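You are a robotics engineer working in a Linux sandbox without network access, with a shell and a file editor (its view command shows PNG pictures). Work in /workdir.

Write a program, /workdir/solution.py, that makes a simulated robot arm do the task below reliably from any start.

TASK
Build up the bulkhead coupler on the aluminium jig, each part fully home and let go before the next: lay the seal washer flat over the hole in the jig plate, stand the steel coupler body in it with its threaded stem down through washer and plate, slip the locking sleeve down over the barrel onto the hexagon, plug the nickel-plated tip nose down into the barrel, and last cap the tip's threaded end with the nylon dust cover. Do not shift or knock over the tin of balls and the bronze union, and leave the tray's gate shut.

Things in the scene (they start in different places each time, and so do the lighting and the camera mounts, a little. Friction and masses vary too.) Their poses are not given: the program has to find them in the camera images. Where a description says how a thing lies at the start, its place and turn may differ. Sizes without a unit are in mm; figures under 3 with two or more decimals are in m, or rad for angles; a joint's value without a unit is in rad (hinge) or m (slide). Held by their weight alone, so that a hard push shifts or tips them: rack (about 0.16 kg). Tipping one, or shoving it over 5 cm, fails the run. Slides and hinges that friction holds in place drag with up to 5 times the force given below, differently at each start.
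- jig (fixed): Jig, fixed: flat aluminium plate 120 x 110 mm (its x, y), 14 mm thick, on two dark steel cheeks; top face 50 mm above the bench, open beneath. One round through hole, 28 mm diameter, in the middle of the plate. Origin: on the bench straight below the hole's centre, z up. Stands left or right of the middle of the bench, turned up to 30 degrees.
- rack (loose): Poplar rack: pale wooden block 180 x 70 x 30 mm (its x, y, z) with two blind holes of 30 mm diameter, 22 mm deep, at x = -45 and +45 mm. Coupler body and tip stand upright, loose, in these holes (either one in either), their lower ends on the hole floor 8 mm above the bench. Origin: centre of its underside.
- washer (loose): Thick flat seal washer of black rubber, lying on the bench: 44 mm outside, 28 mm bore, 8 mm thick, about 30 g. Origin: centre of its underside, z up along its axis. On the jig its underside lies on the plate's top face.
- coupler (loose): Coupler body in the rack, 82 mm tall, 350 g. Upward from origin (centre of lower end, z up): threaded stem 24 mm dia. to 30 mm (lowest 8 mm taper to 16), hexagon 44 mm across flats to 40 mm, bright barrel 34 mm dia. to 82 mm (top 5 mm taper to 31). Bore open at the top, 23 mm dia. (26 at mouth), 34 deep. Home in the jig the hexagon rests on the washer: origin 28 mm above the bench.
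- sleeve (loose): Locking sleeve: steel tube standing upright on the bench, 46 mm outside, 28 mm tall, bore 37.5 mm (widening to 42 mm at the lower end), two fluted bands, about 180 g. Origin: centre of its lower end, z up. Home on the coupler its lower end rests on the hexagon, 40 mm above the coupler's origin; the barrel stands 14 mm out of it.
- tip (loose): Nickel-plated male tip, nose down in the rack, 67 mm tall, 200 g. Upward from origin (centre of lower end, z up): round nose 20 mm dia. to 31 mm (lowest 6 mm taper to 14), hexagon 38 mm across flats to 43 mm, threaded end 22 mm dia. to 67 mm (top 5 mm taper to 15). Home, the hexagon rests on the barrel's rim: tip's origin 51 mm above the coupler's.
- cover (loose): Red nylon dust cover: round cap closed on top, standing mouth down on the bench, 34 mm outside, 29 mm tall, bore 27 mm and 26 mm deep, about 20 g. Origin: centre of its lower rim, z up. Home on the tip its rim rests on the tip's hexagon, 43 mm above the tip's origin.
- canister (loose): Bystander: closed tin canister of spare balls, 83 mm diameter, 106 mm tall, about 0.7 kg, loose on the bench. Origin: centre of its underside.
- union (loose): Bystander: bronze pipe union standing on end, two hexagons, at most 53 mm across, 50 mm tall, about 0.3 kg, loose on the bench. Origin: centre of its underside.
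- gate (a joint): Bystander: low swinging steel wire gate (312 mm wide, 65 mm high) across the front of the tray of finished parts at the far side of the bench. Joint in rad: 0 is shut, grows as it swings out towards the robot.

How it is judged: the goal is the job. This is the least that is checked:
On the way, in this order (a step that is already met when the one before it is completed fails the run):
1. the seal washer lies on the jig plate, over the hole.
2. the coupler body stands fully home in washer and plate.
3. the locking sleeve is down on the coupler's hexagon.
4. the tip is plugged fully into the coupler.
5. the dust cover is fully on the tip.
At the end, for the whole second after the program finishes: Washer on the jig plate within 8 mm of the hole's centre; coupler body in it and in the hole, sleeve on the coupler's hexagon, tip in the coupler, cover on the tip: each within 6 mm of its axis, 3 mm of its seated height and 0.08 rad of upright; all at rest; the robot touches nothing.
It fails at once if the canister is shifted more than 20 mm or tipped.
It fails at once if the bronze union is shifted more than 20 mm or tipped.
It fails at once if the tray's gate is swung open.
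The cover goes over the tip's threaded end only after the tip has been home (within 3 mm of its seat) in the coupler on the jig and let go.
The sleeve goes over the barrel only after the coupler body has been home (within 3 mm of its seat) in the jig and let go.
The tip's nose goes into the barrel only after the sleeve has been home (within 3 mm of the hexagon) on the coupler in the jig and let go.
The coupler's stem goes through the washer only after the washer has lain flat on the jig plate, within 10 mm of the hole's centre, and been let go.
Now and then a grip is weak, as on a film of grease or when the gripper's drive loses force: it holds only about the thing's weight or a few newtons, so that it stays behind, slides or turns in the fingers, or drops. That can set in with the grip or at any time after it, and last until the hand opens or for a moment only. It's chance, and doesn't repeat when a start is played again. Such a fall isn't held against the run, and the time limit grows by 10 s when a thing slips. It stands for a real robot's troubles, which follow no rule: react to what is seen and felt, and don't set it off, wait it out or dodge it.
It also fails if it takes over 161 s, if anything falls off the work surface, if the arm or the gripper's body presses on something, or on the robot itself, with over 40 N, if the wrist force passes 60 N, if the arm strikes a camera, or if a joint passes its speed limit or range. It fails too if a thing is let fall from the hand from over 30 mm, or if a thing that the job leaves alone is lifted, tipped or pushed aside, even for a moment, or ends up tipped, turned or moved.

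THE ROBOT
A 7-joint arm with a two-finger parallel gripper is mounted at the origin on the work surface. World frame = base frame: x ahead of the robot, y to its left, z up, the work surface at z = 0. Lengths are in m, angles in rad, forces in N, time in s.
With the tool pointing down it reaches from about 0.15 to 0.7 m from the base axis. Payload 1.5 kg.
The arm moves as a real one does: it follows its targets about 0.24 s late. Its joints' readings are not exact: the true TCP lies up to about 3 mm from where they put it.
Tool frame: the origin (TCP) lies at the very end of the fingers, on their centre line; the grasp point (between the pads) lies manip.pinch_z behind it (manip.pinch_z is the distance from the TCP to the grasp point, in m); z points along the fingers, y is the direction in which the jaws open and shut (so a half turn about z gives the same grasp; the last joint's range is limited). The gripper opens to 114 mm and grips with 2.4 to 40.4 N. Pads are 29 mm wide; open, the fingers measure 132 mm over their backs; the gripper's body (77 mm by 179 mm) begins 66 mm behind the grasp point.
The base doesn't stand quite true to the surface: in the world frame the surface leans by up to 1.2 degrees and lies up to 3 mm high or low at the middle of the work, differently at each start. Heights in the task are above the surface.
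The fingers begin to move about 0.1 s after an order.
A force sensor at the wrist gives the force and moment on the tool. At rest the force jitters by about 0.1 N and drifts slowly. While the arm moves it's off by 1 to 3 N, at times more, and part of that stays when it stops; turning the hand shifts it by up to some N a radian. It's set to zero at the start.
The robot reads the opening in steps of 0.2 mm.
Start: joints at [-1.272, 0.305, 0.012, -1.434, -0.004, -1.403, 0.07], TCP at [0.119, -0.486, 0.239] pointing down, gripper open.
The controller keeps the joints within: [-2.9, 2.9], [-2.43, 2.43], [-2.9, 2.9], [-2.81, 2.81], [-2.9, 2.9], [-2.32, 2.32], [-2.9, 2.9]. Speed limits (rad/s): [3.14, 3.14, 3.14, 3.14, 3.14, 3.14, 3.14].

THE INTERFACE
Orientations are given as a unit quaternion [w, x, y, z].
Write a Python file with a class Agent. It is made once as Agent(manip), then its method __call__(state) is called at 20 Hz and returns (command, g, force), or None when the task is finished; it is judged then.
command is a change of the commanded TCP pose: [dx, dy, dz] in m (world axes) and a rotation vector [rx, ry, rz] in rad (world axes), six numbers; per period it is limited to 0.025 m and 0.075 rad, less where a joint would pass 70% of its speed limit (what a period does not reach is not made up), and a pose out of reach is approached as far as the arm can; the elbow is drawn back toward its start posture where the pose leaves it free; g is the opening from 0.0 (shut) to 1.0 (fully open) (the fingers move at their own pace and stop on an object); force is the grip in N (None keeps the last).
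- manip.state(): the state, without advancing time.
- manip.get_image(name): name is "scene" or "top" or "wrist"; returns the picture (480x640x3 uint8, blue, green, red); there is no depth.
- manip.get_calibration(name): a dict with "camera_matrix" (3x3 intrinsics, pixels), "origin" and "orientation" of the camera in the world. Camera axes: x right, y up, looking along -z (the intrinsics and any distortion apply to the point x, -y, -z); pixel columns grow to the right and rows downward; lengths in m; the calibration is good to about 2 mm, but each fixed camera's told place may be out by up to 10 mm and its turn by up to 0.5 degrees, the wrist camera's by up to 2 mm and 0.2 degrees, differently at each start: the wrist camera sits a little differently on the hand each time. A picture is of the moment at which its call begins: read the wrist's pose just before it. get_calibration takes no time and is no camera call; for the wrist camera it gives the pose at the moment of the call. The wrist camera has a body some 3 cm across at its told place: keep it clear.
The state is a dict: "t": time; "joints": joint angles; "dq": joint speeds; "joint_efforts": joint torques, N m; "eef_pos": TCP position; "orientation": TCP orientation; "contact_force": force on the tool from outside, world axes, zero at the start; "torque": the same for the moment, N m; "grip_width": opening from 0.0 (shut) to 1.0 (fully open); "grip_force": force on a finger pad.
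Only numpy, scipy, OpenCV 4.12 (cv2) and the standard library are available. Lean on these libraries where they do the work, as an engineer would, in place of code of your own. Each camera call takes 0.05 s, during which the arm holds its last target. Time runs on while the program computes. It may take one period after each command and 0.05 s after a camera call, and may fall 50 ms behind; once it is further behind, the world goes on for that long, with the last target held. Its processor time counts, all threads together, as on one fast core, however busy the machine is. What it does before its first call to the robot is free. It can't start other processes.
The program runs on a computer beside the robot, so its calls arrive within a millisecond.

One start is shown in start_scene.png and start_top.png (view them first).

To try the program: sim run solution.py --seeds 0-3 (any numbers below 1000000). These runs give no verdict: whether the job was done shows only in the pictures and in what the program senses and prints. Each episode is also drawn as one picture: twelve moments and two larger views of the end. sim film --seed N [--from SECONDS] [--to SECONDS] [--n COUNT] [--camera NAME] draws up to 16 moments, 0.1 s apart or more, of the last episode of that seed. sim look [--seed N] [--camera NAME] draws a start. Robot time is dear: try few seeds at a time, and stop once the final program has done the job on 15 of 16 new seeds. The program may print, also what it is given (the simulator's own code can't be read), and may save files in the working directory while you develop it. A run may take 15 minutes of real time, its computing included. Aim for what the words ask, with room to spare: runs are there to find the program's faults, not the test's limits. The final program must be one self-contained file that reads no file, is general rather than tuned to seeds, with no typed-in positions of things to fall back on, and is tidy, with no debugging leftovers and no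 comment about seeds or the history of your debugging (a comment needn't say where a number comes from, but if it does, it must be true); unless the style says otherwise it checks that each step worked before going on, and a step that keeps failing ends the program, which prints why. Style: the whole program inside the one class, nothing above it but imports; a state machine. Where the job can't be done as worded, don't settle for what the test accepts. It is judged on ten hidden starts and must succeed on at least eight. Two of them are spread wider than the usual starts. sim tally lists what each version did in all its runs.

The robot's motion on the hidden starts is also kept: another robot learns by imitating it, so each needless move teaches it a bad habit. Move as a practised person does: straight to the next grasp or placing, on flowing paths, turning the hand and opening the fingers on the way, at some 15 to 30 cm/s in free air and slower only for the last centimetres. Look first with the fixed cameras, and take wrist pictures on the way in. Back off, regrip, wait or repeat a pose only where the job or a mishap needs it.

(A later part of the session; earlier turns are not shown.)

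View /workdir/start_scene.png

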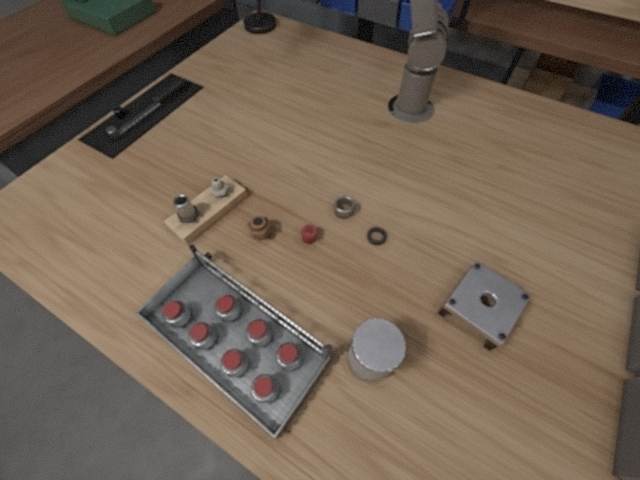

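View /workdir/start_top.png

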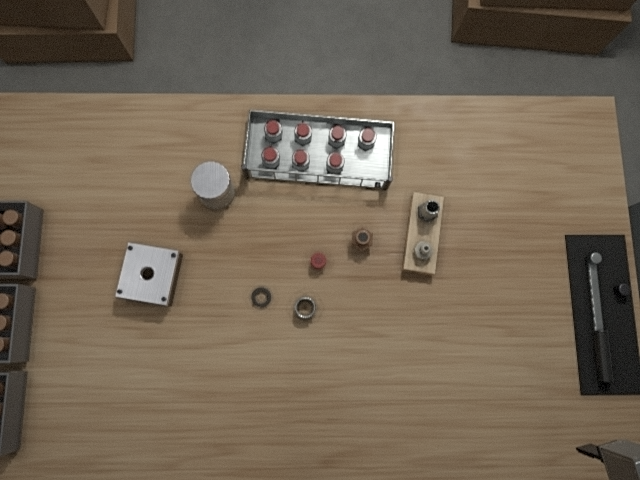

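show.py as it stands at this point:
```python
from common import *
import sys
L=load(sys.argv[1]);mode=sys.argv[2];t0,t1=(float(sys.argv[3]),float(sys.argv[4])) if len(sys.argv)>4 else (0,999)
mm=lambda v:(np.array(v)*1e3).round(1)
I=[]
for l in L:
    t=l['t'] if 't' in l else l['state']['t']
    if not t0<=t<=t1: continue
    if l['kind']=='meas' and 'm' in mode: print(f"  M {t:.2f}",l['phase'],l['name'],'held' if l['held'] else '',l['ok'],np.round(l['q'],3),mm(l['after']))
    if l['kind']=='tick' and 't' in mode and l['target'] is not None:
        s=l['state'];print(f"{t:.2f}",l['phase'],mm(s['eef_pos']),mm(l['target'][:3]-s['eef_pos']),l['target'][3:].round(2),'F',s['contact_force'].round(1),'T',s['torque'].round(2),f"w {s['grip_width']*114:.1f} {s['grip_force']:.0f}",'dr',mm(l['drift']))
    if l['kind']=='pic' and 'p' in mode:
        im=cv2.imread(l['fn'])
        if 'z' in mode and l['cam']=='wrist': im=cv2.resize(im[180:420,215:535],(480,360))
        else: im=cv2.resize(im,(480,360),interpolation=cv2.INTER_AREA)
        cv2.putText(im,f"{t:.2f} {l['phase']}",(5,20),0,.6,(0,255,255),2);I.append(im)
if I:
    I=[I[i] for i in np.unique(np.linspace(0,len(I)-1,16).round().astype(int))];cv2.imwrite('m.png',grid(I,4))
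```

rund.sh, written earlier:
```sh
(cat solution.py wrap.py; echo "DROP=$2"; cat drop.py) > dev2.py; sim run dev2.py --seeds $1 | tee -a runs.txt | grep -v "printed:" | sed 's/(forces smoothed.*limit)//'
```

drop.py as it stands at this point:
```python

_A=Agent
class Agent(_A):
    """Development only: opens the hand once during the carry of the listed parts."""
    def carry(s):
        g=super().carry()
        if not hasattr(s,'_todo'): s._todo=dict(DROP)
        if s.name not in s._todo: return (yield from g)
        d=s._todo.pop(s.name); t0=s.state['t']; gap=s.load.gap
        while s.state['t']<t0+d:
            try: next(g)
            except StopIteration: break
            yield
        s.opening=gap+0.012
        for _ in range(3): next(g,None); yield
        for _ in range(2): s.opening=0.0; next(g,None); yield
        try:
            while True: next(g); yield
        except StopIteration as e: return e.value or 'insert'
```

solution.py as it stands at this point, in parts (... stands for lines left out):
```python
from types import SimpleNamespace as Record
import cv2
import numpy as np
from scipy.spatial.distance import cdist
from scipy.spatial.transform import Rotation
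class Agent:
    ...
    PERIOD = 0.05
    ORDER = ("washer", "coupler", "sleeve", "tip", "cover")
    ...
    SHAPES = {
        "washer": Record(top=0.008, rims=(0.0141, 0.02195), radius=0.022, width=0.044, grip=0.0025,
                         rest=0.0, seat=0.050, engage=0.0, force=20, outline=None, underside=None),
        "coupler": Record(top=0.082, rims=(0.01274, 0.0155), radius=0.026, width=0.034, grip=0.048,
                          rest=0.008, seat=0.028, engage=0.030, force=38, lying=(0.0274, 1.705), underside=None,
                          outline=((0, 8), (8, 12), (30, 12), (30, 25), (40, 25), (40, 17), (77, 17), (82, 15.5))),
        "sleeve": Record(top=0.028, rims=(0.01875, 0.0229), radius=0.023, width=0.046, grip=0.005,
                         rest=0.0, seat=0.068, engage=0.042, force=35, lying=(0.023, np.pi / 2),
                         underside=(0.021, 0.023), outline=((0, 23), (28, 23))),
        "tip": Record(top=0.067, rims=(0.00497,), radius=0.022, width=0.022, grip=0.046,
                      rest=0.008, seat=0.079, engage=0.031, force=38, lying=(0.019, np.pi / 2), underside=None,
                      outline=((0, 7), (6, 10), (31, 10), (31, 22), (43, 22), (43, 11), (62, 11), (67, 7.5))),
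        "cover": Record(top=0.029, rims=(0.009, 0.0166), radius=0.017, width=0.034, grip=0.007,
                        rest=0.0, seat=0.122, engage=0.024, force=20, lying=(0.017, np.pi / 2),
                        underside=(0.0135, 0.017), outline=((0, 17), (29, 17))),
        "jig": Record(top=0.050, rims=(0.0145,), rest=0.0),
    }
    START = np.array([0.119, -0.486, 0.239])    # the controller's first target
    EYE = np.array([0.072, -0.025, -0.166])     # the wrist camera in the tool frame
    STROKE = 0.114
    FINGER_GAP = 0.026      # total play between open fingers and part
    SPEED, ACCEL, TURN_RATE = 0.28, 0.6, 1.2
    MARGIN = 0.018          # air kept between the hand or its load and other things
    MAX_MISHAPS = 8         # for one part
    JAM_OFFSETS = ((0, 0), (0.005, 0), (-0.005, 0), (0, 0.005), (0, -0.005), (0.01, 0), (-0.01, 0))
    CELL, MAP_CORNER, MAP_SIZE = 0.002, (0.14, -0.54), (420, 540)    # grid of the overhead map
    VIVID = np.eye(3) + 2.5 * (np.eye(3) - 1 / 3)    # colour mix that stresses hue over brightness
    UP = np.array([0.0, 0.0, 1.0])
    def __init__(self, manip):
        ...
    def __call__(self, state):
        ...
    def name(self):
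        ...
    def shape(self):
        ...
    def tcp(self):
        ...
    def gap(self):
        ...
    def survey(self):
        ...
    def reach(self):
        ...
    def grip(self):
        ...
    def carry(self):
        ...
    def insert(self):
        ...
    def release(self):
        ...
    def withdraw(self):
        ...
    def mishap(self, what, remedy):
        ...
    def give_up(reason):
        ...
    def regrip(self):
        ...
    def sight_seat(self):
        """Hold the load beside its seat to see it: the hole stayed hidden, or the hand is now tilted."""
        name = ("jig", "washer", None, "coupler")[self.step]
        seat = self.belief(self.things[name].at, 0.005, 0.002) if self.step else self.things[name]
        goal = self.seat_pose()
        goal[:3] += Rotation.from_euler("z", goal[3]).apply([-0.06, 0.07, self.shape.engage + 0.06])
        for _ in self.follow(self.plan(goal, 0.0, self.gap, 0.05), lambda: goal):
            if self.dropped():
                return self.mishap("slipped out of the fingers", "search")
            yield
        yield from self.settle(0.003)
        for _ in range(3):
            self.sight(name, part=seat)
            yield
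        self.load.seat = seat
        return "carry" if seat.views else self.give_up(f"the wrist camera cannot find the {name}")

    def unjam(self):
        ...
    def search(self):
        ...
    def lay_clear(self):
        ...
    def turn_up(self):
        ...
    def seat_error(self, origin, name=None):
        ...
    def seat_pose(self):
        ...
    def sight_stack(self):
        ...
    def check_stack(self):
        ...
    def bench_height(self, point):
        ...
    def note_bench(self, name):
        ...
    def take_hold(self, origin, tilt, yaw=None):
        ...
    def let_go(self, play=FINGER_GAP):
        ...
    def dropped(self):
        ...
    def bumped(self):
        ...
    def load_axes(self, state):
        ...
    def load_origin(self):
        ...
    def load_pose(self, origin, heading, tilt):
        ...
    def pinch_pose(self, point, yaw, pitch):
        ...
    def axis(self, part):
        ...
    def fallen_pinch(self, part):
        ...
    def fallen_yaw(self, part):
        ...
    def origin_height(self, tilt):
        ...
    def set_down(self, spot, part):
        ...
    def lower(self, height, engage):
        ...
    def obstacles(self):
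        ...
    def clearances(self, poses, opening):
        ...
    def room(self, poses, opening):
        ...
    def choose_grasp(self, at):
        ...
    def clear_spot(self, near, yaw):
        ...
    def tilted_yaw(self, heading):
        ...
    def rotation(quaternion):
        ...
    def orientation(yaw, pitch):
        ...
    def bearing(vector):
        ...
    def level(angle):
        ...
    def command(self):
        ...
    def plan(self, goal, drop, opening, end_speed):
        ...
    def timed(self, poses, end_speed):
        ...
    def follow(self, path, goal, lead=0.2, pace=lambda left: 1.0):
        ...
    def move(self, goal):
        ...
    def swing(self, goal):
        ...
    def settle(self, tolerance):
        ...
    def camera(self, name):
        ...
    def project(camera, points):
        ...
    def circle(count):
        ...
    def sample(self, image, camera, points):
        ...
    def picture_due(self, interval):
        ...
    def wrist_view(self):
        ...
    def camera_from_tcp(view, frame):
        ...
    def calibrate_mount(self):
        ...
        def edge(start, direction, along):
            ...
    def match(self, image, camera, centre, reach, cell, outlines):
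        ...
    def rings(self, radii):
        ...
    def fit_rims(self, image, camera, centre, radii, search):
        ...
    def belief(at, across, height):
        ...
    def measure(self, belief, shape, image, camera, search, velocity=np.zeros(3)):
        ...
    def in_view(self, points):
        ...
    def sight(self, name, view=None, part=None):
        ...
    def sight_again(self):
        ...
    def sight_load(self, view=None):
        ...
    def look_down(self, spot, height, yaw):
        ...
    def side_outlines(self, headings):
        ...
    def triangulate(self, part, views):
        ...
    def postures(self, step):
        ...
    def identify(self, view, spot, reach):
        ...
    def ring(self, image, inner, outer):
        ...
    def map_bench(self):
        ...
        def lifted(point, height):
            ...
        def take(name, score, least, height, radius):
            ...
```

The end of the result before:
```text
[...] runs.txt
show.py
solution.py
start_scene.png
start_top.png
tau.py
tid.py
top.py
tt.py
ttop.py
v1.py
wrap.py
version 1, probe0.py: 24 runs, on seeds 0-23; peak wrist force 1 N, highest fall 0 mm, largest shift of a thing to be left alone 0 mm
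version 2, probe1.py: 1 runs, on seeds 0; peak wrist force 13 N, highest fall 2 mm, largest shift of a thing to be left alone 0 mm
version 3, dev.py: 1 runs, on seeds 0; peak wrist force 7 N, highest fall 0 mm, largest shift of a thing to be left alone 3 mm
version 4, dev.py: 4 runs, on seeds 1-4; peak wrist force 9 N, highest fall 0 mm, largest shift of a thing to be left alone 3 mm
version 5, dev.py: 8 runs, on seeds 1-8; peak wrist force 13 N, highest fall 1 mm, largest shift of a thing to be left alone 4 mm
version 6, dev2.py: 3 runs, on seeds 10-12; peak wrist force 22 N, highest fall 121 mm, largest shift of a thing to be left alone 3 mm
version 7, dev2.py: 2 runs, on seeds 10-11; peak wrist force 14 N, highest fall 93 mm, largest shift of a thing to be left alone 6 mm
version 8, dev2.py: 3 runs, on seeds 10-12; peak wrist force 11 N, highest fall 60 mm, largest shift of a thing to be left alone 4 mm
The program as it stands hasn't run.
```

```bash
cd /workdir && cat -n solution.py | sed -n 770,865p; tail -20 runs.txt
```

```bash
cd /workdir && python3 show.py 10 mp 24 31; cat common.py
```

```text
   770	        # Edge directions as doubled angles, so that light-to-dark and dark-to-light count alike.
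   771	        edges = np.dstack([(dx * dx - dy * dy).sum(axis=2), (2 * dx * dy).sum(axis=2)])
   772	        edges /= (dx * dx + dy * dy).sum(axis=2, keepdims=True) + 9.0 * (cell / 0.0006)
   773	        scores = []
   774	        for outline in outlines:
   775	            kernel = np.zeros((2 * inner + 1, 2 * inner + 1, 2), np.float32)
   776	            for polygon in outline:
   777	                sides = np.roll(polygon, -1, axis=0) - polygon
   778	                lengths, twice = np.linalg.norm(sides, axis=1), 2 * np.arctan2(sides[:, 1], sides[:, 0])
   779	                count = int(lengths.max() / cell) + 2
   780	                points = polygon + (np.arange(count)[:, None, None] + 0.5) / count * sides
   781	                cells = np.rint(points / cell).astype(int) + inner
   782	                np.add.at(kernel, (cells[..., 0], cells[..., 1]),
   783	                          -np.c_[np.cos(twice), np.sin(twice)] * (lengths / count / lengths.sum() / len(outline))[:, None])
   784	            scores.append(cv2.matchTemplate(edges, cv2.GaussianBlur(kernel, (0, 0), 0.6), cv2.TM_CCORR))
   785	        return places[inner:-inner, inner:-inner], np.array(scores)
   786	
   787	    def rings(self, radii):
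   788	        return [radius * self.circle(48)[:, :2] for radius in radii]
   789	
   790	    def fit_rims(self, image, camera, centre, radii, search):
   791	        """Find concentric circles near centre, in its plane of constant z.
   792	
   793	        Returns their centre in that plane and their apparent scale, or None.
   794	        """
   795	        places, (score,) = self.match(image, camera, centre, search, 0.0006, [self.rings(radii)])
   796	        centre = places.reshape(-1, 3)[score.argmax()]
   797	
   798	        # Refine on the edges along 24 spokes, each averaged over its sector to smooth out facets.
   799	        spokes = np.tile(self.circle(192), (len(radii), 1))
   800	        radius, scale = np.repeat(radii, 192), 1.0
   801	        model = np.c_[spokes[:, :2], radius].reshape(-1, 8, 3).mean(axis=1)
   802	        for reach in (0.0016, 0.001):
   803	            offsets = np.linspace(-reach, reach, 25)
   804	            profile = self.sample(image, camera, centre + spokes[:, None] * (radius[:, None] * scale + offsets)[..., None])
   805	            profile = profile.reshape(-1, 8, 25, 3).mean(axis=1)
   806	            strength = np.linalg.norm(profile[:, 2:] - profile[:, :-2], axis=2) ** 4
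   807	            best = strength.argmax(axis=1)
   808	            strength = strength * (abs(np.arange(23) - best[:, None]) <= 4) + 1e-12
   809	            edges, valid = strength @ offsets[1:-1] / strength.sum(axis=1), (best > 0) & (best < 22)
   810	            change = np.zeros(3)
   811	            for spread in (8e-4, 5e-4, 3e-4, 3e-4, 3e-4):
   812	                weights = valid / (1 + ((edges - model @ change) / spread) ** 2) + 1e-6
   813	                change = np.linalg.lstsq(model * weights[:, None], edges * weights, rcond=None)[0]
   814	            centre[:2] += change[:2]
   815	            scale += change[2]
   816	        agreeing = np.mean(valid & (abs(edges - model @ change) < 3e-4))
   817	        self.quality = (score.max(), agreeing, scale)
   818	        least_score, least_agreeing = (0.42, 0.27) if len(radii) > 1 else (0.6, 0.45)
   819	        if score.max() < least_score or agreeing < least_agreeing or abs(scale - 1) > 0.12:
   820	            return None
   821	        return centre, scale
   822	
   823	    @staticmethod
   824	    def belief(at, across, height):
   825	        """A position with its prior and the information gathered from pictures."""
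   826	        return Record(at=np.array(at), prior=np.array(at), trust=np.diag(np.array([across, across, height]) ** -2.0),
   827	                      weight=np.zeros((3, 3)), moment=np.zeros(3), views=0)
   828	
   829	    def measure(self, belief, shape, image, camera, search, velocity=np.zeros(3)):
   830	        """Sharpen a belief with the bearing and the apparent size of a part's top face.
   831	
   832	        velocity is the camera's at the part: blur drags the picture along it, the more in dim light.
   833	        """
   834	        found = self.fit_rims(image, camera, belief.at + shape.top * self.UP, shape.rims, search)
   835	        if found is None:
   836	            return False
   837	        if belief.views == 1 and np.linalg.norm(found[0] - belief.at - shape.top * self.UP) > 0.008:
   838	            belief.weight, belief.moment, belief.views = np.zeros((3, 3)), np.zeros(3), 0
   839	        ray = (found[0] - camera[2]) / found[1]
   840	        along = np.outer(ray, ray)
   841	        spread = (0.002 ** 2 * (ray @ ray * np.eye(3) - along) + (0.00035 / max(shape.rims)) ** 2 * along
   842	                  + 0.009 ** 2 * np.outer(velocity, velocity))
   843	        weight = np.linalg.inv(spread)
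   844	        belief.weight = 0.85 * belief.weight + weight
   845	        belief.moment = 0.85 * belief.moment + weight @ (camera[2] + ray - 0.004 * velocity - shape.top * self.UP)
   846	        belief.at = np.linalg.solve(belief.weight + belief.trust, belief.moment + belief.trust @ belief.prior)
   847	        belief.views += 1
   848	        return True
   849	
   850	    def in_view(self, points):
   851	        """Which points the wrist camera sees past the gripper and its load."""
   852	        camera = self.camera("wrist")
   853	        tool = self.rotation(self.state["orientation"])
   854	        u, v = np.moveaxis(self.project(camera, points), -1, 0)
   855	        seen = (u > 8) & (u < 632) & (v > 8) & (v < 394)
   856	        eye, points = (camera[2] - self.tcp) @ tool, (points - self.tcp) @ tool
   857	        for depth in (0.0, -0.015, -0.03, -0.045):
   858	            share = (depth - eye[2]) / (points[..., 2:] - eye[2])
   859	            x, y, _ = np.moveaxis(eye + share * (points - eye), -1, 0)
   860	            hidden = (x < 0.016) & (abs(abs(y) - self.gap / 2 - 0.0065) < 0.006)
   861	            if self.load:
   862	                hidden |= np.hypot(x, y) < self.shape.radius + 0.002
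   863	            seen &= ~hidden | (share[..., 0] > 1)
   864	        return seen
   865	
seed 11: ran (55.08 s, 1.57 s of it while the program computed)
  peaks (forces smoothed over 0.04 s; joint_speed as a share of its limit): {'wrist_N': 8.33, 'joint_speed': 0.39}
  printed:
    LOG 28814_4462
    12.8 s: the coupler slipped at the lift
    14.7 s: the coupler is not home
    38.5 s: the tip slipped out of the fingers
    stopped: the wrist camera cannot find the coupler
     survey0@0.0 reach0@0.4 grip0@4.1 carry0@4.7 insert0@7.5 release0@8.0(1.3) reach1@8.3 grip1@12.1 carry1@12.7 WEAK@13.0 insert1@13.1 release1@13.8(-15.5) reach2@14.1 search1@14.7 [0.91 t0.0 h0.00 [ 537. -318.   49.]] [0.85 t0.0 h0.00 [ 537. -318.   49.]] reach1@17.6 grip1@19.8 carry1@20.4 insert1@23.8 release1@25.1(1.0) reach2@25.4 grip2@28.0 carry2@28.6 insert2@30.5 release2@32.1(1.6) reach3@32.3 grip3@36.0 carry3@36.6 WEAK@38.1 search3@38.5 [1.19 t1.6 h1.75 [500.  16.  18.]] [1.23 t1.6 h1.78 [499.  18.  18.]] <tilt 93 h1.78 [499.  17.  19.]> lay_clear3@43.8 turn_up3@48.4 sight_seat3@51.1 finished3@53.8
seed 12: ran (31.38 s, 1.13 s of it while the program computed)
  peaks (forces smoothed over 0.04 s; joint_speed as a share of its limit): {'wrist_N': 9.27, 'joint_speed': 0.58}
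  printed:
    LOG 28814_d671
    13.5 s: the coupler slipped out of the fingers
    stopped: the wrist camera cannot find the washer
     survey0@0.0 reach0@0.4 grip0@4.1 carry0@4.7 insert0@6.9 release0@7.4(2.1) reach1@7.7 grip1@11.0 carry1@11.6 WEAK@13.1 search1@13.5 [0.81 t1.7 h4.71 [465. -25.  23.]] [0.92 t1.7 h4.71 [465. -26.  23.]] <tilt 100 h-1.54 [465. -25.  25.]> lay_clear1@19.1 turn_up1@24.5 sight_seat1@27.2 finished1@30.1
seed 10 drawn, picture: /workdir/pics/film_46_10.png
seed 11 drawn, picture: /workdir/pics/film_46_11.png
seed 12 drawn, picture: /workdir/pics/film_46_12.png
3 run
```

```text
  M 26.96 turn_up coupler held True [0.74  0.854 0.995] [ -2.9   1.8 -58. ]
import cv2,numpy as np,pickle,glob
from scipy.spatial.transform import Rotation as R
np.set_printoptions(precision=4,suppress=True,linewidth=200)
def starts(): return [pickle.load(open(f'data/start{k}.pkl','rb')) for k in range(len(glob.glob('data/start*.pkl')))]
def grid(I,n):
    I=list(I)
    while len(I)%n: I.append(I[0]*0)
    return np.vstack([np.hstack(I[i:i+n]) for i in range(0,len(I),n)])
import re
def load(seed):
    txt=open('runs.txt').read(); i=re.findall(rf'seed {seed}: (?:(?!\nseed ).)*?LOG (\w+)',txt,re.S)[-1]
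    f=open(f'logs/{i}.pkl','rb');L=[]
    while True:
        try: L.append(pickle.load(f))
        except Exception: return L
```

```bash
cd /workdir && cat > t1.py <<'E'
from common import *
from solution import Agent
L=load(10)
T=[l for l in L if l['kind']=='tick'][-2]; s=T['state']
P=[l for l in L if l['kind']=='pic' and l['cam']=='wrist'][-1]
Rt=R.from_quat(P['state']['orientation'],scalar_first=True).as_matrix()
Rc=R.from_quat(P['cal']['orientation'],scalar_first=True).as_matrix()*[1,-1,-1]
rel=Rt.T@Rc; eye=Rt.T@(P['cal']['origin']-P['state']['eef_pos']); K=np.array(P['cal']['camera_matrix'])
print(rel,eye,K,T['target'],T['things'])
Rt=Agent.orientation(0.,T['target'][4]).as_matrix()
for dz in (0.075,0.09,0.11):
  for dx in (0.06,0.09,0.12,0.15):
    for dy in (0,0.05,-0.05):
      p=np.array([dx,dy,-dz]); q=K@(rel.T@(Rt.T@p-eye)); print(dx,dy,dz,(q[:2]/q[2]).round(),round(q[2],3))
cv2.imwrite('m.png',cv2.imread(P['fn']))
E
python3 t1.py
```

View /workdir/m.png

```text
[[-0.0003 -0.9674 -0.2532]
 [ 1.     -0.0005  0.0009]
 [-0.001  -0.2532  0.9674]] [ 0.0723 -0.0247 -0.1659] [[399.2804   0.     319.5861]
 [  0.     399.2804 237.6791]
 [  0.       0.       1.    ]] [ 0.5471  0.1485  0.1773  1.7108 -0.8525] {'washer': array([0.6078, 0.2121, 0.0514]), 'coupler': array([ 0.4411, -0.1113,  0.0291]), 'sleeve': array([ 0.6371, -0.115 , -0.0008]), 'tip': array([ 0.5494, -0.2997,  0.0062]), 'cover': array([ 0.5614, -0.0545, -0.0004]), 'jig': array([0.6067, 0.2146, 0.0013])}
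0.06 0 0.075 [355. 267.] 0.275
0.06 0.05 0.075 [282. 267.] 0.275
0.06 -0.05 0.075 [428. 267.] 0.275
0.09 0 0.075 [353. 232.] 0.291
0.09 0.05 0.075 [285. 232.] 0.291
0.09 -0.05 0.075 [422. 232.] 0.291
0.12 0 0.075 [351. 200.] 0.308
0.12 0.05 0.075 [286. 200.] 0.308
0.12 -0.05 0.075 [416. 200.] 0.308
0.15 0 0.075 [349. 171.] 0.325
0.15 0.05 0.075 [288. 171.] 0.325
0.15 -0.05 0.075 [411. 171.] 0.325
0.06 0 0.09 [354. 278.] 0.287
0.06 0.05 0.09 [284. 278.] 0.287
0.06 -0.05 0.09 [423. 278.] 0.287
0.09 0 0.09 [352. 243.] 0.304
0.09 0.05 0.09 [286. 243.] 0.304
0.09 -0.05 0.09 [417. 243.] 0.304
0.12 0 0.09 [350. 212.] 0.321
0.12 0.05 0.09 [288. 212.] 0.321
0.12 -0.05 0.09 [412. 212.] 0.321
0.15 0 0.09 [348. 184.] 0.338
0.15 0.05 0.09 [289. 184.] 0.337
0.15 -0.05 0.09 [408. 184.] 0.338
0.06 0 0.11 [352. 290.] 0.304
0.06 0.05 0.11 [286. 290.] 0.303
0.06 -0.05 0.11 [417. 290.] 0.304
0.09 0 0.11 [350. 257.] 0.32
0.09 0.05 0.11 [288. 257.] 0.32
0.09 -0.05 0.11 [412. 257.] 0.32
0.12 0 0.11 [348. 226.] 0.337
0.12 0.05 0.11 [289. 226.] 0.337
0.12 -0.05 0.11 [408. 226.] 0.337
0.15 0 0.11 [347. 199.] 0.354
0.15 0.05 0.11 [291. 199.] 0.354
0.15 -0.05 0.11 [403. 199.] 0.354
```

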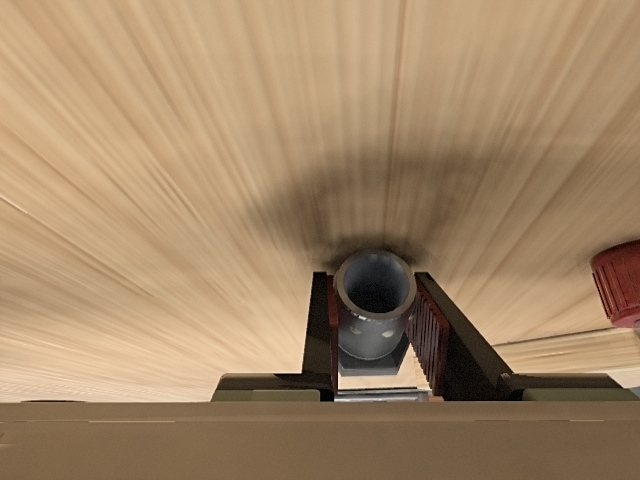

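```bash
cd /workdir && python3 - <<'E'
s=open('solution.py').read()
s=s.replace('''        """Hold the load beside its seat to see it: the hole stayed hidden, or the hand is now tilted."""''','''        """Hold the load short of its seat to see it: the hole stayed hidden, or the hand is now tilted."""''')
s=s.replace('''        goal[:3] += Rotation.from_euler("z", goal[3]).apply([-0.06, 0.07, self.shape.engage + 0.06])
''','''        goal[:3] += (self.shape.engage + 0.045) * self.UP - (0.06 + 0.1 * abs(goal[4])) * self.level(goal[3])
''')
s=s.replace('''        return "carry" if seat.views else self.give_up(f"the wrist camera cannot find the {name}")''','''        return "carry" if self.things["jig"].views else self.give_up("the wrist camera cannot find the jig's hole")''')
open('solution.py','w').write(s)
open('drop.py','w').write('''
_A=Agent
class Agent(_A):
    """Development only: opens the hand once during the carry of the listed parts."""
    def __call__(s,st):
        r=super().__call__(st)
        if not hasattr(s,'_todo'): s._todo=dict(DROP); s._t0=None; s._n=0
        if r is None: return r
        if s.phase!='carry': s._t0=None
        elif s._t0 is None: s._t0=st['t']
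        if s._t0 is not None and s.name in s._todo and st['t']>s._t0+s._todo[s.name]:
            s._todo.pop(s.name); s._n=3; s._gap=s.load.gap
        if s._n:
            s._n-=1; return r[0],(s._gap+0.012)/0.114,r[2]
        return r
''')
E
sh rund.sh 10-12 "{'coupler':1.3,'tip':1.3,'cover':1.3}"
```

```text
seed 10: ran (108.36 s, 2.71 s of it while the program computed)
  peaks : {'wrist_N': 14.41, 'joint_speed': 0.64}
    LOG 28965_fa75
    13.5 s: the coupler slipped out of the fingers
    48.0 s: the tip slipped out of the fingers
    73.4 s: the cover slipped out of the fingers
    all five parts are home
     survey0@0.0 reach0@0.4 grip0@4.2 carry0@4.8 insert0@6.9 release0@7.4(1.0) reach1@7.7 grip1@11.0 carry1@11.6 WEAK@13.1 search1@13.5 [1.09 t1.7 h1.57 [621.  46.  22.]] [1.17 t1.7 h1.52 [619.  44.  22.]] <tilt 97 h1.55 [619.  44.  22.]> lay_clear1@19.6 turn_up1@24.9 sight_seat1@27.6 carry1@30.6 insert1@32.1 release1@33.5(1.6) reach2@33.8 grip2@36.9 carry2@37.6 insert2@40.0 release2@41.6(-0.3) reach3@41.9 grip3@45.5 carry3@46.1 WEAK@47.6 search3@48.0 [0.89 t1.6 h0.70 [622. -23.  19.]] [0.96 t1.6 h0.73 [622. -23.  19.]] <tilt 113 h0.76 [623. -22.  19.]> lay_clear3@53.2 turn_up3@58.7 sight_seat3@61.7 carry3@64.7 insert3@66.1 release3@67.5(2.1) reach4@67.8 grip4@70.8 carry4@71.5 WEAK@73.0 search4@73.4 [0.93 t3.1 h0.00 [630.  99.  16.]] [0.95 t3.1 h0.00 [632.  99.  15.]] lay_clear4@77.8 turn_up4@82.8 search4@95.8 [0.85 t0.0 h0.00 [556. -18.  15.]] [0.91 t0.0 h0.00 [556. -18.  15.]] reach4@99.2 grip4@101.5 carry4@102.2 insert4@104.3 release4@105.7(-0.3) withdraw4@106.0 finished4@107.1
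seed 11: ran (123.42 s, 2.98 s of it while the program computed)
  peaks : {'wrist_N': 18.67, 'joint_speed': 0.65}
    LOG 28965_a345
    14.6 s: the coupler slipped out of the fingers
    46.5 s: the tip slipped out of the fingers
    68.8 s: the cover is not where it was
    76.1 s: the cover slipped out of the fingers
    all five parts are home
     survey0@0.0 reach0@0.4 grip0@4.1 carry0@4.7 insert0@7.5 release0@8.0(0.9) reach1@8.3 grip1@12.1 carry1@12.7 WEAK@14.2 search1@14.6 [1.07 t1.7 h1.57 [563. -16.  20.]] [1.08 t1.7 h1.52 [563. -16.  20.]] <tilt 94 h1.54 [563. -15.  24.]> lay_clear1@19.8 turn_up1@25.0 sight_seat1@26.9 carry1@29.9 insert1@31.4 release1@32.9(1.0) reach2@33.2 grip2@35.8 carry2@36.5 insert2@38.4 release2@40.0(0.5) reach3@40.2 grip3@44.0 carry3@44.6 WEAK@46.1 search3@46.5 [0.70 t1.6 h1.22 [513.  12.  18.]] [0.84 t1.6 h1.15 [513.  14.  18.]] <tilt 113 h1.15 [513.  13.  21.]> lay_clear3@51.3 turn_up3@56.3 sight_seat3@59.2 carry3@62.2 insert3@63.6 release3@65.3(-2.5) reach4@65.6 search4@68.8 [0.85 t0.0 h0.00 [ 507. -160.   14.]] [0.87 t0.0 h0.00 [ 506. -159.   14.]] reach4@71.8 grip4@73.6 carry4@74.2 WEAK@75.7 search4@76.1 [0.78 t1.6 h1.57 [535.  52.  15.]] [0.95 t1.6 h1.68 [533.  58.  16.]] lay_clear4@80.2 turn_up4@84.9 search4@91.1 [0.98 t3.1 h0.00 [504.   2.  13.]] [0.96 t3.1 h0.00 [503.   3.  13.]] lay_clear4@94.3 turn_up4@99.3 WEAK@101.5 search4@111.5 [0.84 t0.0 h0.00 [506.  19.  13.]] [0.83 t0.0 h0.00 [506.  20.  13.]] reach4@114.8 grip4@116.6 carry4@117.2 insert4@119.4 release4@120.7(-0.9) withdraw4@121.0 finished4@122.1
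seed 12: ran (100.14 s, 2.89 s of it while the program computed)
  peaks : {'wrist_N': 11.85, 'joint_speed': 0.67}
    LOG 28965_e797
    13.4 s: the coupler slipped out of the fingers
    32.0 s: the coupler stands on the rim
    48.1 s: the tip slipped out of the fingers
    72.5 s: the cover slipped out of the fingers
    all five parts are home
     survey0@0.0 reach0@0.4 grip0@4.0 carry0@4.7 insert0@6.9 release0@7.3(2.0) reach1@7.7 grip1@10.9 carry1@11.6 WEAK@13.1 search1@13.4 [0.82 t1.7 h5.06 [475. -20.  23.]] [0.85 t1.7 h5.03 [475. -21.  23.]] <tilt 97 h-1.28 [475. -20.  25.]> lay_clear1@18.7 turn_up1@24.2 sight_seat1@26.8 carry1@29.8 insert1@31.3 unjam1@32.0 insert1@32.6 release1@34.1(2.3) reach2@34.4 grip2@37.6 carry2@38.2 insert2@40.4 release2@42.0(-0.1) reach3@42.3 grip3@45.6 carry3@46.2 WEAK@47.7 search3@48.1 [0.64 t1.6 h4.36 [509. -45.  22.]] [0.85 t1.6 h4.35 [509. -46.  22.]] <tilt 71 h-1.97 [510. -46.  22.]> lay_clear3@53.9 turn_up3@59.5 sight_seat3@61.0 carry3@63.9 insert3@65.3 release3@66.7(1.2) reach4@67.0 grip4@70.1 carry4@70.7 WEAK@72.2 search4@72.5 [0.88 t1.6 h0.52 [587. -44.  21.]] [1.12 t1.6 h0.52 [584. -47.  21.]] lay_clear4@76.6 turn_up4@81.9 search4@87.5 [0.83 t0.0 h0.00 [451.  51.  16.]] [0.89 t0.0 h0.00 [451.  51.  16.]] reach4@90.7 grip4@93.3 carry4@93.9 insert4@96.0 release4@97.4(-1.0) withdraw4@97.7 finished4@98.8
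seed 10 drawn, picture: /workdir/pics/film_49_10.png
seed 11 drawn, picture: /workdir/pics/film_49_11.png
seed 12 drawn, picture: /workdir/pics/film_49_12.png
3 run
```

View /workdir/pics/film_49_11.png

```bash
cd /workdir && python3 show.py 11 mp 65.5 69; sim tally | tail -3
```

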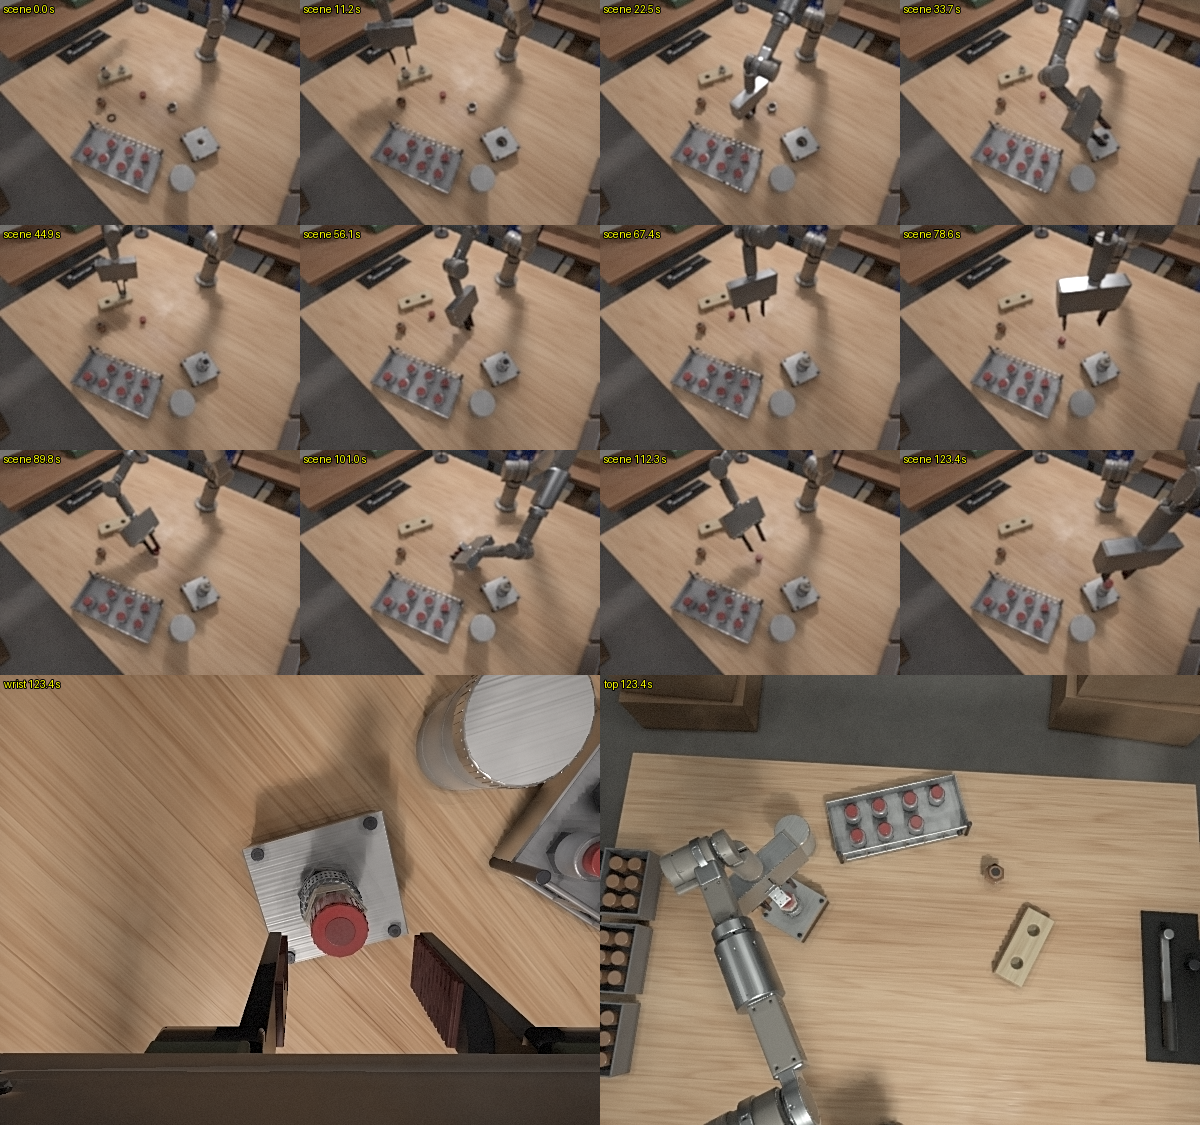

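```text
  M 65.58 reach tip  True [0.931 1.    1.014] [544.8 264.9  73.1]
  M 65.73 reach tip  True [0.915 1.    1.023] [544.9 265.   73.1]
  M 65.88 reach tip  True [0.922 1.    1.017] [544.9 265.   73.1]
  M 66.03 reach tip  True [0.928 1.    0.991] [545.  265.1  73.1]
  M 67.48 reach cover  False [0.102 0.271 0.979] [497.8 -92.3  -0.4]
  M 67.68 reach cover  False [0.106 0.396 0.976] [497.8 -92.3  -0.4]
  M 67.88 reach cover  False [0.096 0.417 1.012] [497.8 -92.3  -0.4]
  M 68.08 reach cover  False [0.11  0.354 1.029] [497.8 -92.3  -0.4]
  M 68.28 reach cover  False [0.122 0.312 0.963] [497.8 -92.3  -0.4]
  M 68.48 reach cover  False [0.111 0.333 1.023] [497.8 -92.3  -0.4]
  M 68.68 reach cover  False [0.104 0.417 1.035] [497.8 -92.3  -0.4]
version 8, dev2.py: 3 runs, on seeds 10-12; peak wrist force 11 N, highest fall 60 mm, largest shift of a thing to be left alone 4 mm
version 9, dev2.py: 3 runs, on seeds 10-12; peak wrist force 19 N, highest fall 103 mm, largest shift of a thing to be left alone 5 mm
The program as it stands hasn't run.
```

```bash
cd /workdir && sh rund.sh 13-14 "{'washer':1.2,'sleeve':1.1,'cover':1.8}"; sh rund.sh 15-16 "{'coupler':1.9,'tip':2.0}"
```

```text
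seed 13: ran (56.1 s, 1.45 s of it while the program computed)
  peaks : {'wrist_N': 8.41, 'joint_speed': 0.37}
    LOG 29271_c4ba
    6.9 s: the washer slipped out of the fingers
    29.2 s: the sleeve slipped out of the fingers
    all five parts are home
     survey0@0.0 reach0@0.5 grip0@4.4 carry0@5.0 WEAK@6.4 search0@6.9 [0.99 t0.0 h0.00 [ 464. -145.    7.]] [1.02 t0.0 h0.00 [ 465. -144.    7.]] reach0@9.9 grip0@12.1 carry0@12.6 insert0@14.7 release0@15.2(0.6) reach1@15.6 grip1@18.9 carry1@19.5 insert1@22.4 release1@23.9(-0.0) reach2@24.1 grip2@27.0 carry2@27.6 WEAK@28.9 search2@29.2 [1.08 t0.0 h0.00 [ 535. -161.   17.]] [1.09 t0.0 h0.00 [ 535. -160.   17.]] reach2@32.6 grip2@34.8 carry2@35.4 insert2@37.4 release2@39.0(0.2) reach3@39.2 grip3@42.6 carry3@43.3 insert3@46.2 release3@47.6(-0.4) reach4@47.9 grip4@50.4 carry4@51.0 insert4@53.0 WEAK@53.0 release4@53.4(0.0) withdraw4@53.9 finished4@54.8
seed 14: ran (94.7 s, 5.95 s of it while the program computed)
  peaks : {'wrist_N': 9.25, 'joint_speed': 0.68}
    LOG 29271_0c84
    6.8 s: the washer slipped out of the fingers
    29.3 s: the sleeve slipped out of the fingers
    83.2 s: the cover is not home
    stopped: cannot find the cover
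     survey0@0.0 reach0@0.4 grip0@4.3 carry0@4.9 WEAK@6.4 search0@6.8 [0.81 t0.0 h0.00 [ 578. -136.    6.]] [0.84 t0.0 h0.00 [ 578. -136.    6.]] reach0@10.0 grip0@11.6 carry0@12.2 insert0@14.0 release0@14.5(2.1) reach1@14.8 grip1@18.7 carry1@19.3 insert1@23.0 release1@24.3(1.3) reach2@24.6 grip2@27.0 carry2@27.6 WEAK@28.9 search2@29.3 [0.61 t1.6 h1.92 [ 665. -300.   78.]] [0.63 t1.6 h1.94 [ 665. -302.   78.]] [0.80 t3.1 h0.00 [579. -26.  17.]] [0.94 t3.1 h0.00 [579. -26.  17.]] lay_clear2@36.8 turn_up2@42.4 search2@55.2 [1.00 t0.0 h0.00 [ 432. -151.   14.]] [1.02 t0.0 h0.00 [ 432. -151.   14.]] reach2@59.4 grip2@61.5 carry2@62.1 insert2@64.1 release2@65.7(-0.7) reach3@66.0 grip3@70.1 carry3@70.7 insert3@74.3 release3@75.8(-0.2) reach4@76.1 grip4@79.0 carry4@79.6 WEAK@81.6 insert4@82.0 release4@82.0(0.0) withdraw4@82.5 search4@83.2 [none] [0.55 t3.1 h0.00 [744.  31.  18.]] [none] [none] [none] finished4@92.8
seed 13 drawn, picture: /workdir/pics/film_51_13.png
seed 14 drawn, picture: /workdir/pics/film_51_14.png
2 run
seed 15: ran (49.76 s, 1.66 s of it while the program computed)
  peaks : {'wrist_N': 13.4, 'joint_speed': 0.2}
    LOG 29450_8fbf
    8.3 s: the washer is not home
    12.8 s: the washer slipped at the lift
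    16.4 s: the washer is not home
    22.8 s: the washer is not home
    29.4 s: the washer is not home
    36.0 s: the washer is not home
    40.5 s: the washer slipped at the lift
    43.8 s: the washer is not home
    stopped: the washer slipped at the lift, after 8 earlier mishaps with it
     survey0@0.0 reach0@0.4 grip0@4.0 carry0@4.6 insert0@7.0 release0@7.5(7.0) reach1@7.8 search0@8.3 [0.72 t0.0 h0.00 [631. 251.  50.]] [0.77 t0.0 h0.00 [633. 251.  50.]] reach0@10.7 grip0@12.2 carry0@12.6 WEAK@12.8 regrip0@12.8 grip0@13.6 carry0@14.2 insert0@15.2 release0@15.6(6.6) reach1@15.9 search0@16.4 [0.73 t0.0 h0.00 [631. 254.  50.]] [0.74 t0.0 h0.00 [633. 253.  50.]] reach0@18.8 grip0@20.4 carry0@20.8 insert0@21.7 release0@22.0(7.4) reach1@22.3 search0@22.8 [0.74 t0.0 h0.00 [630. 253.  50.]] [0.74 t0.0 h0.00 [632. 253.  50.]] reach0@25.2 grip0@26.8 carry0@27.2 insert0@28.1 release0@28.5(7.1) reach1@28.8 search0@29.4 [0.74 t0.0 h0.00 [630. 254.  50.]] [0.74 t0.0 h0.00 [632. 254.  50.]] reach0@31.8 grip0@33.3 carry0@33.8 insert0@34.7 release0@35.1(7.4) reach1@35.4 search0@36.0 [0.73 t0.0 h0.00 [630. 253.  50.]] [0.75 t0.0 h0.00 [632. 253.  50.]] reach0@38.3 grip0@39.9 carry0@40.3 regrip0@40.5 grip0@41.2 carry0@41.7 insert0@42.5 release0@43.0(7.7) reach1@43.3 search0@43.8 [0.76 t0.0 h0.00 [631. 254.  50.]] [0.74 t0.0 h0.00 [631. 254.  50.]] reach0@46.2 grip0@47.8 carry0@48.2 WEAK@48.4 finished0@48.5
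seed 16: ran (81.45 s, 1.85 s of it while the program computed)
  peaks : {'wrist_N': 12.38, 'joint_speed': 0.67}
    LOG 29450_39b7
    15.9 s: the coupler slipped out of the fingers
    50.9 s: the tip slipped out of the fingers
    all five parts are home
     survey0@0.0 reach0@0.4 grip0@4.5 carry0@5.1 insert0@8.2 release0@8.6(2.8) reach1@8.9 grip1@12.8 carry1@13.4 WEAK@15.5 search1@15.9 [0.83 t1.7 h4.54 [ 427. -208.   28.]] [0.81 t1.7 h4.50 [ 427. -209.   28.]] <tilt 96 h-1.75 [ 427. -209.   28.]> lay_clear1@21.2 turn_up1@26.7 sight_seat1@29.3 carry1@32.3 insert1@33.8 release1@35.3(1.0) reach2@35.6 grip2@38.6 carry2@39.3 insert2@41.7 release2@43.4(-0.3) reach3@43.6 grip3@47.6 carry3@48.2 WEAK@50.5 search3@50.9 [0.91 t1.6 h4.71 [ 445. -232.   26.]] [0.82 t1.6 h4.71 [ 446. -232.   26.]] <tilt 110 h-1.62 [ 446. -233.   28.]> lay_clear3@56.1 turn_up3@61.9 sight_seat3@64.8 carry3@67.7 insert3@69.1 release3@70.5(2.1) reach4@70.8 grip4@74.1 carry4@74.8 insert4@77.5 release4@78.7(1.0) withdraw4@79.0 finished4@80.2
seed 15 drawn, picture: /workdir/pics/film_53_15.png
seed 16 drawn, picture: /workdir/pics/film_53_16.png
2 run
```

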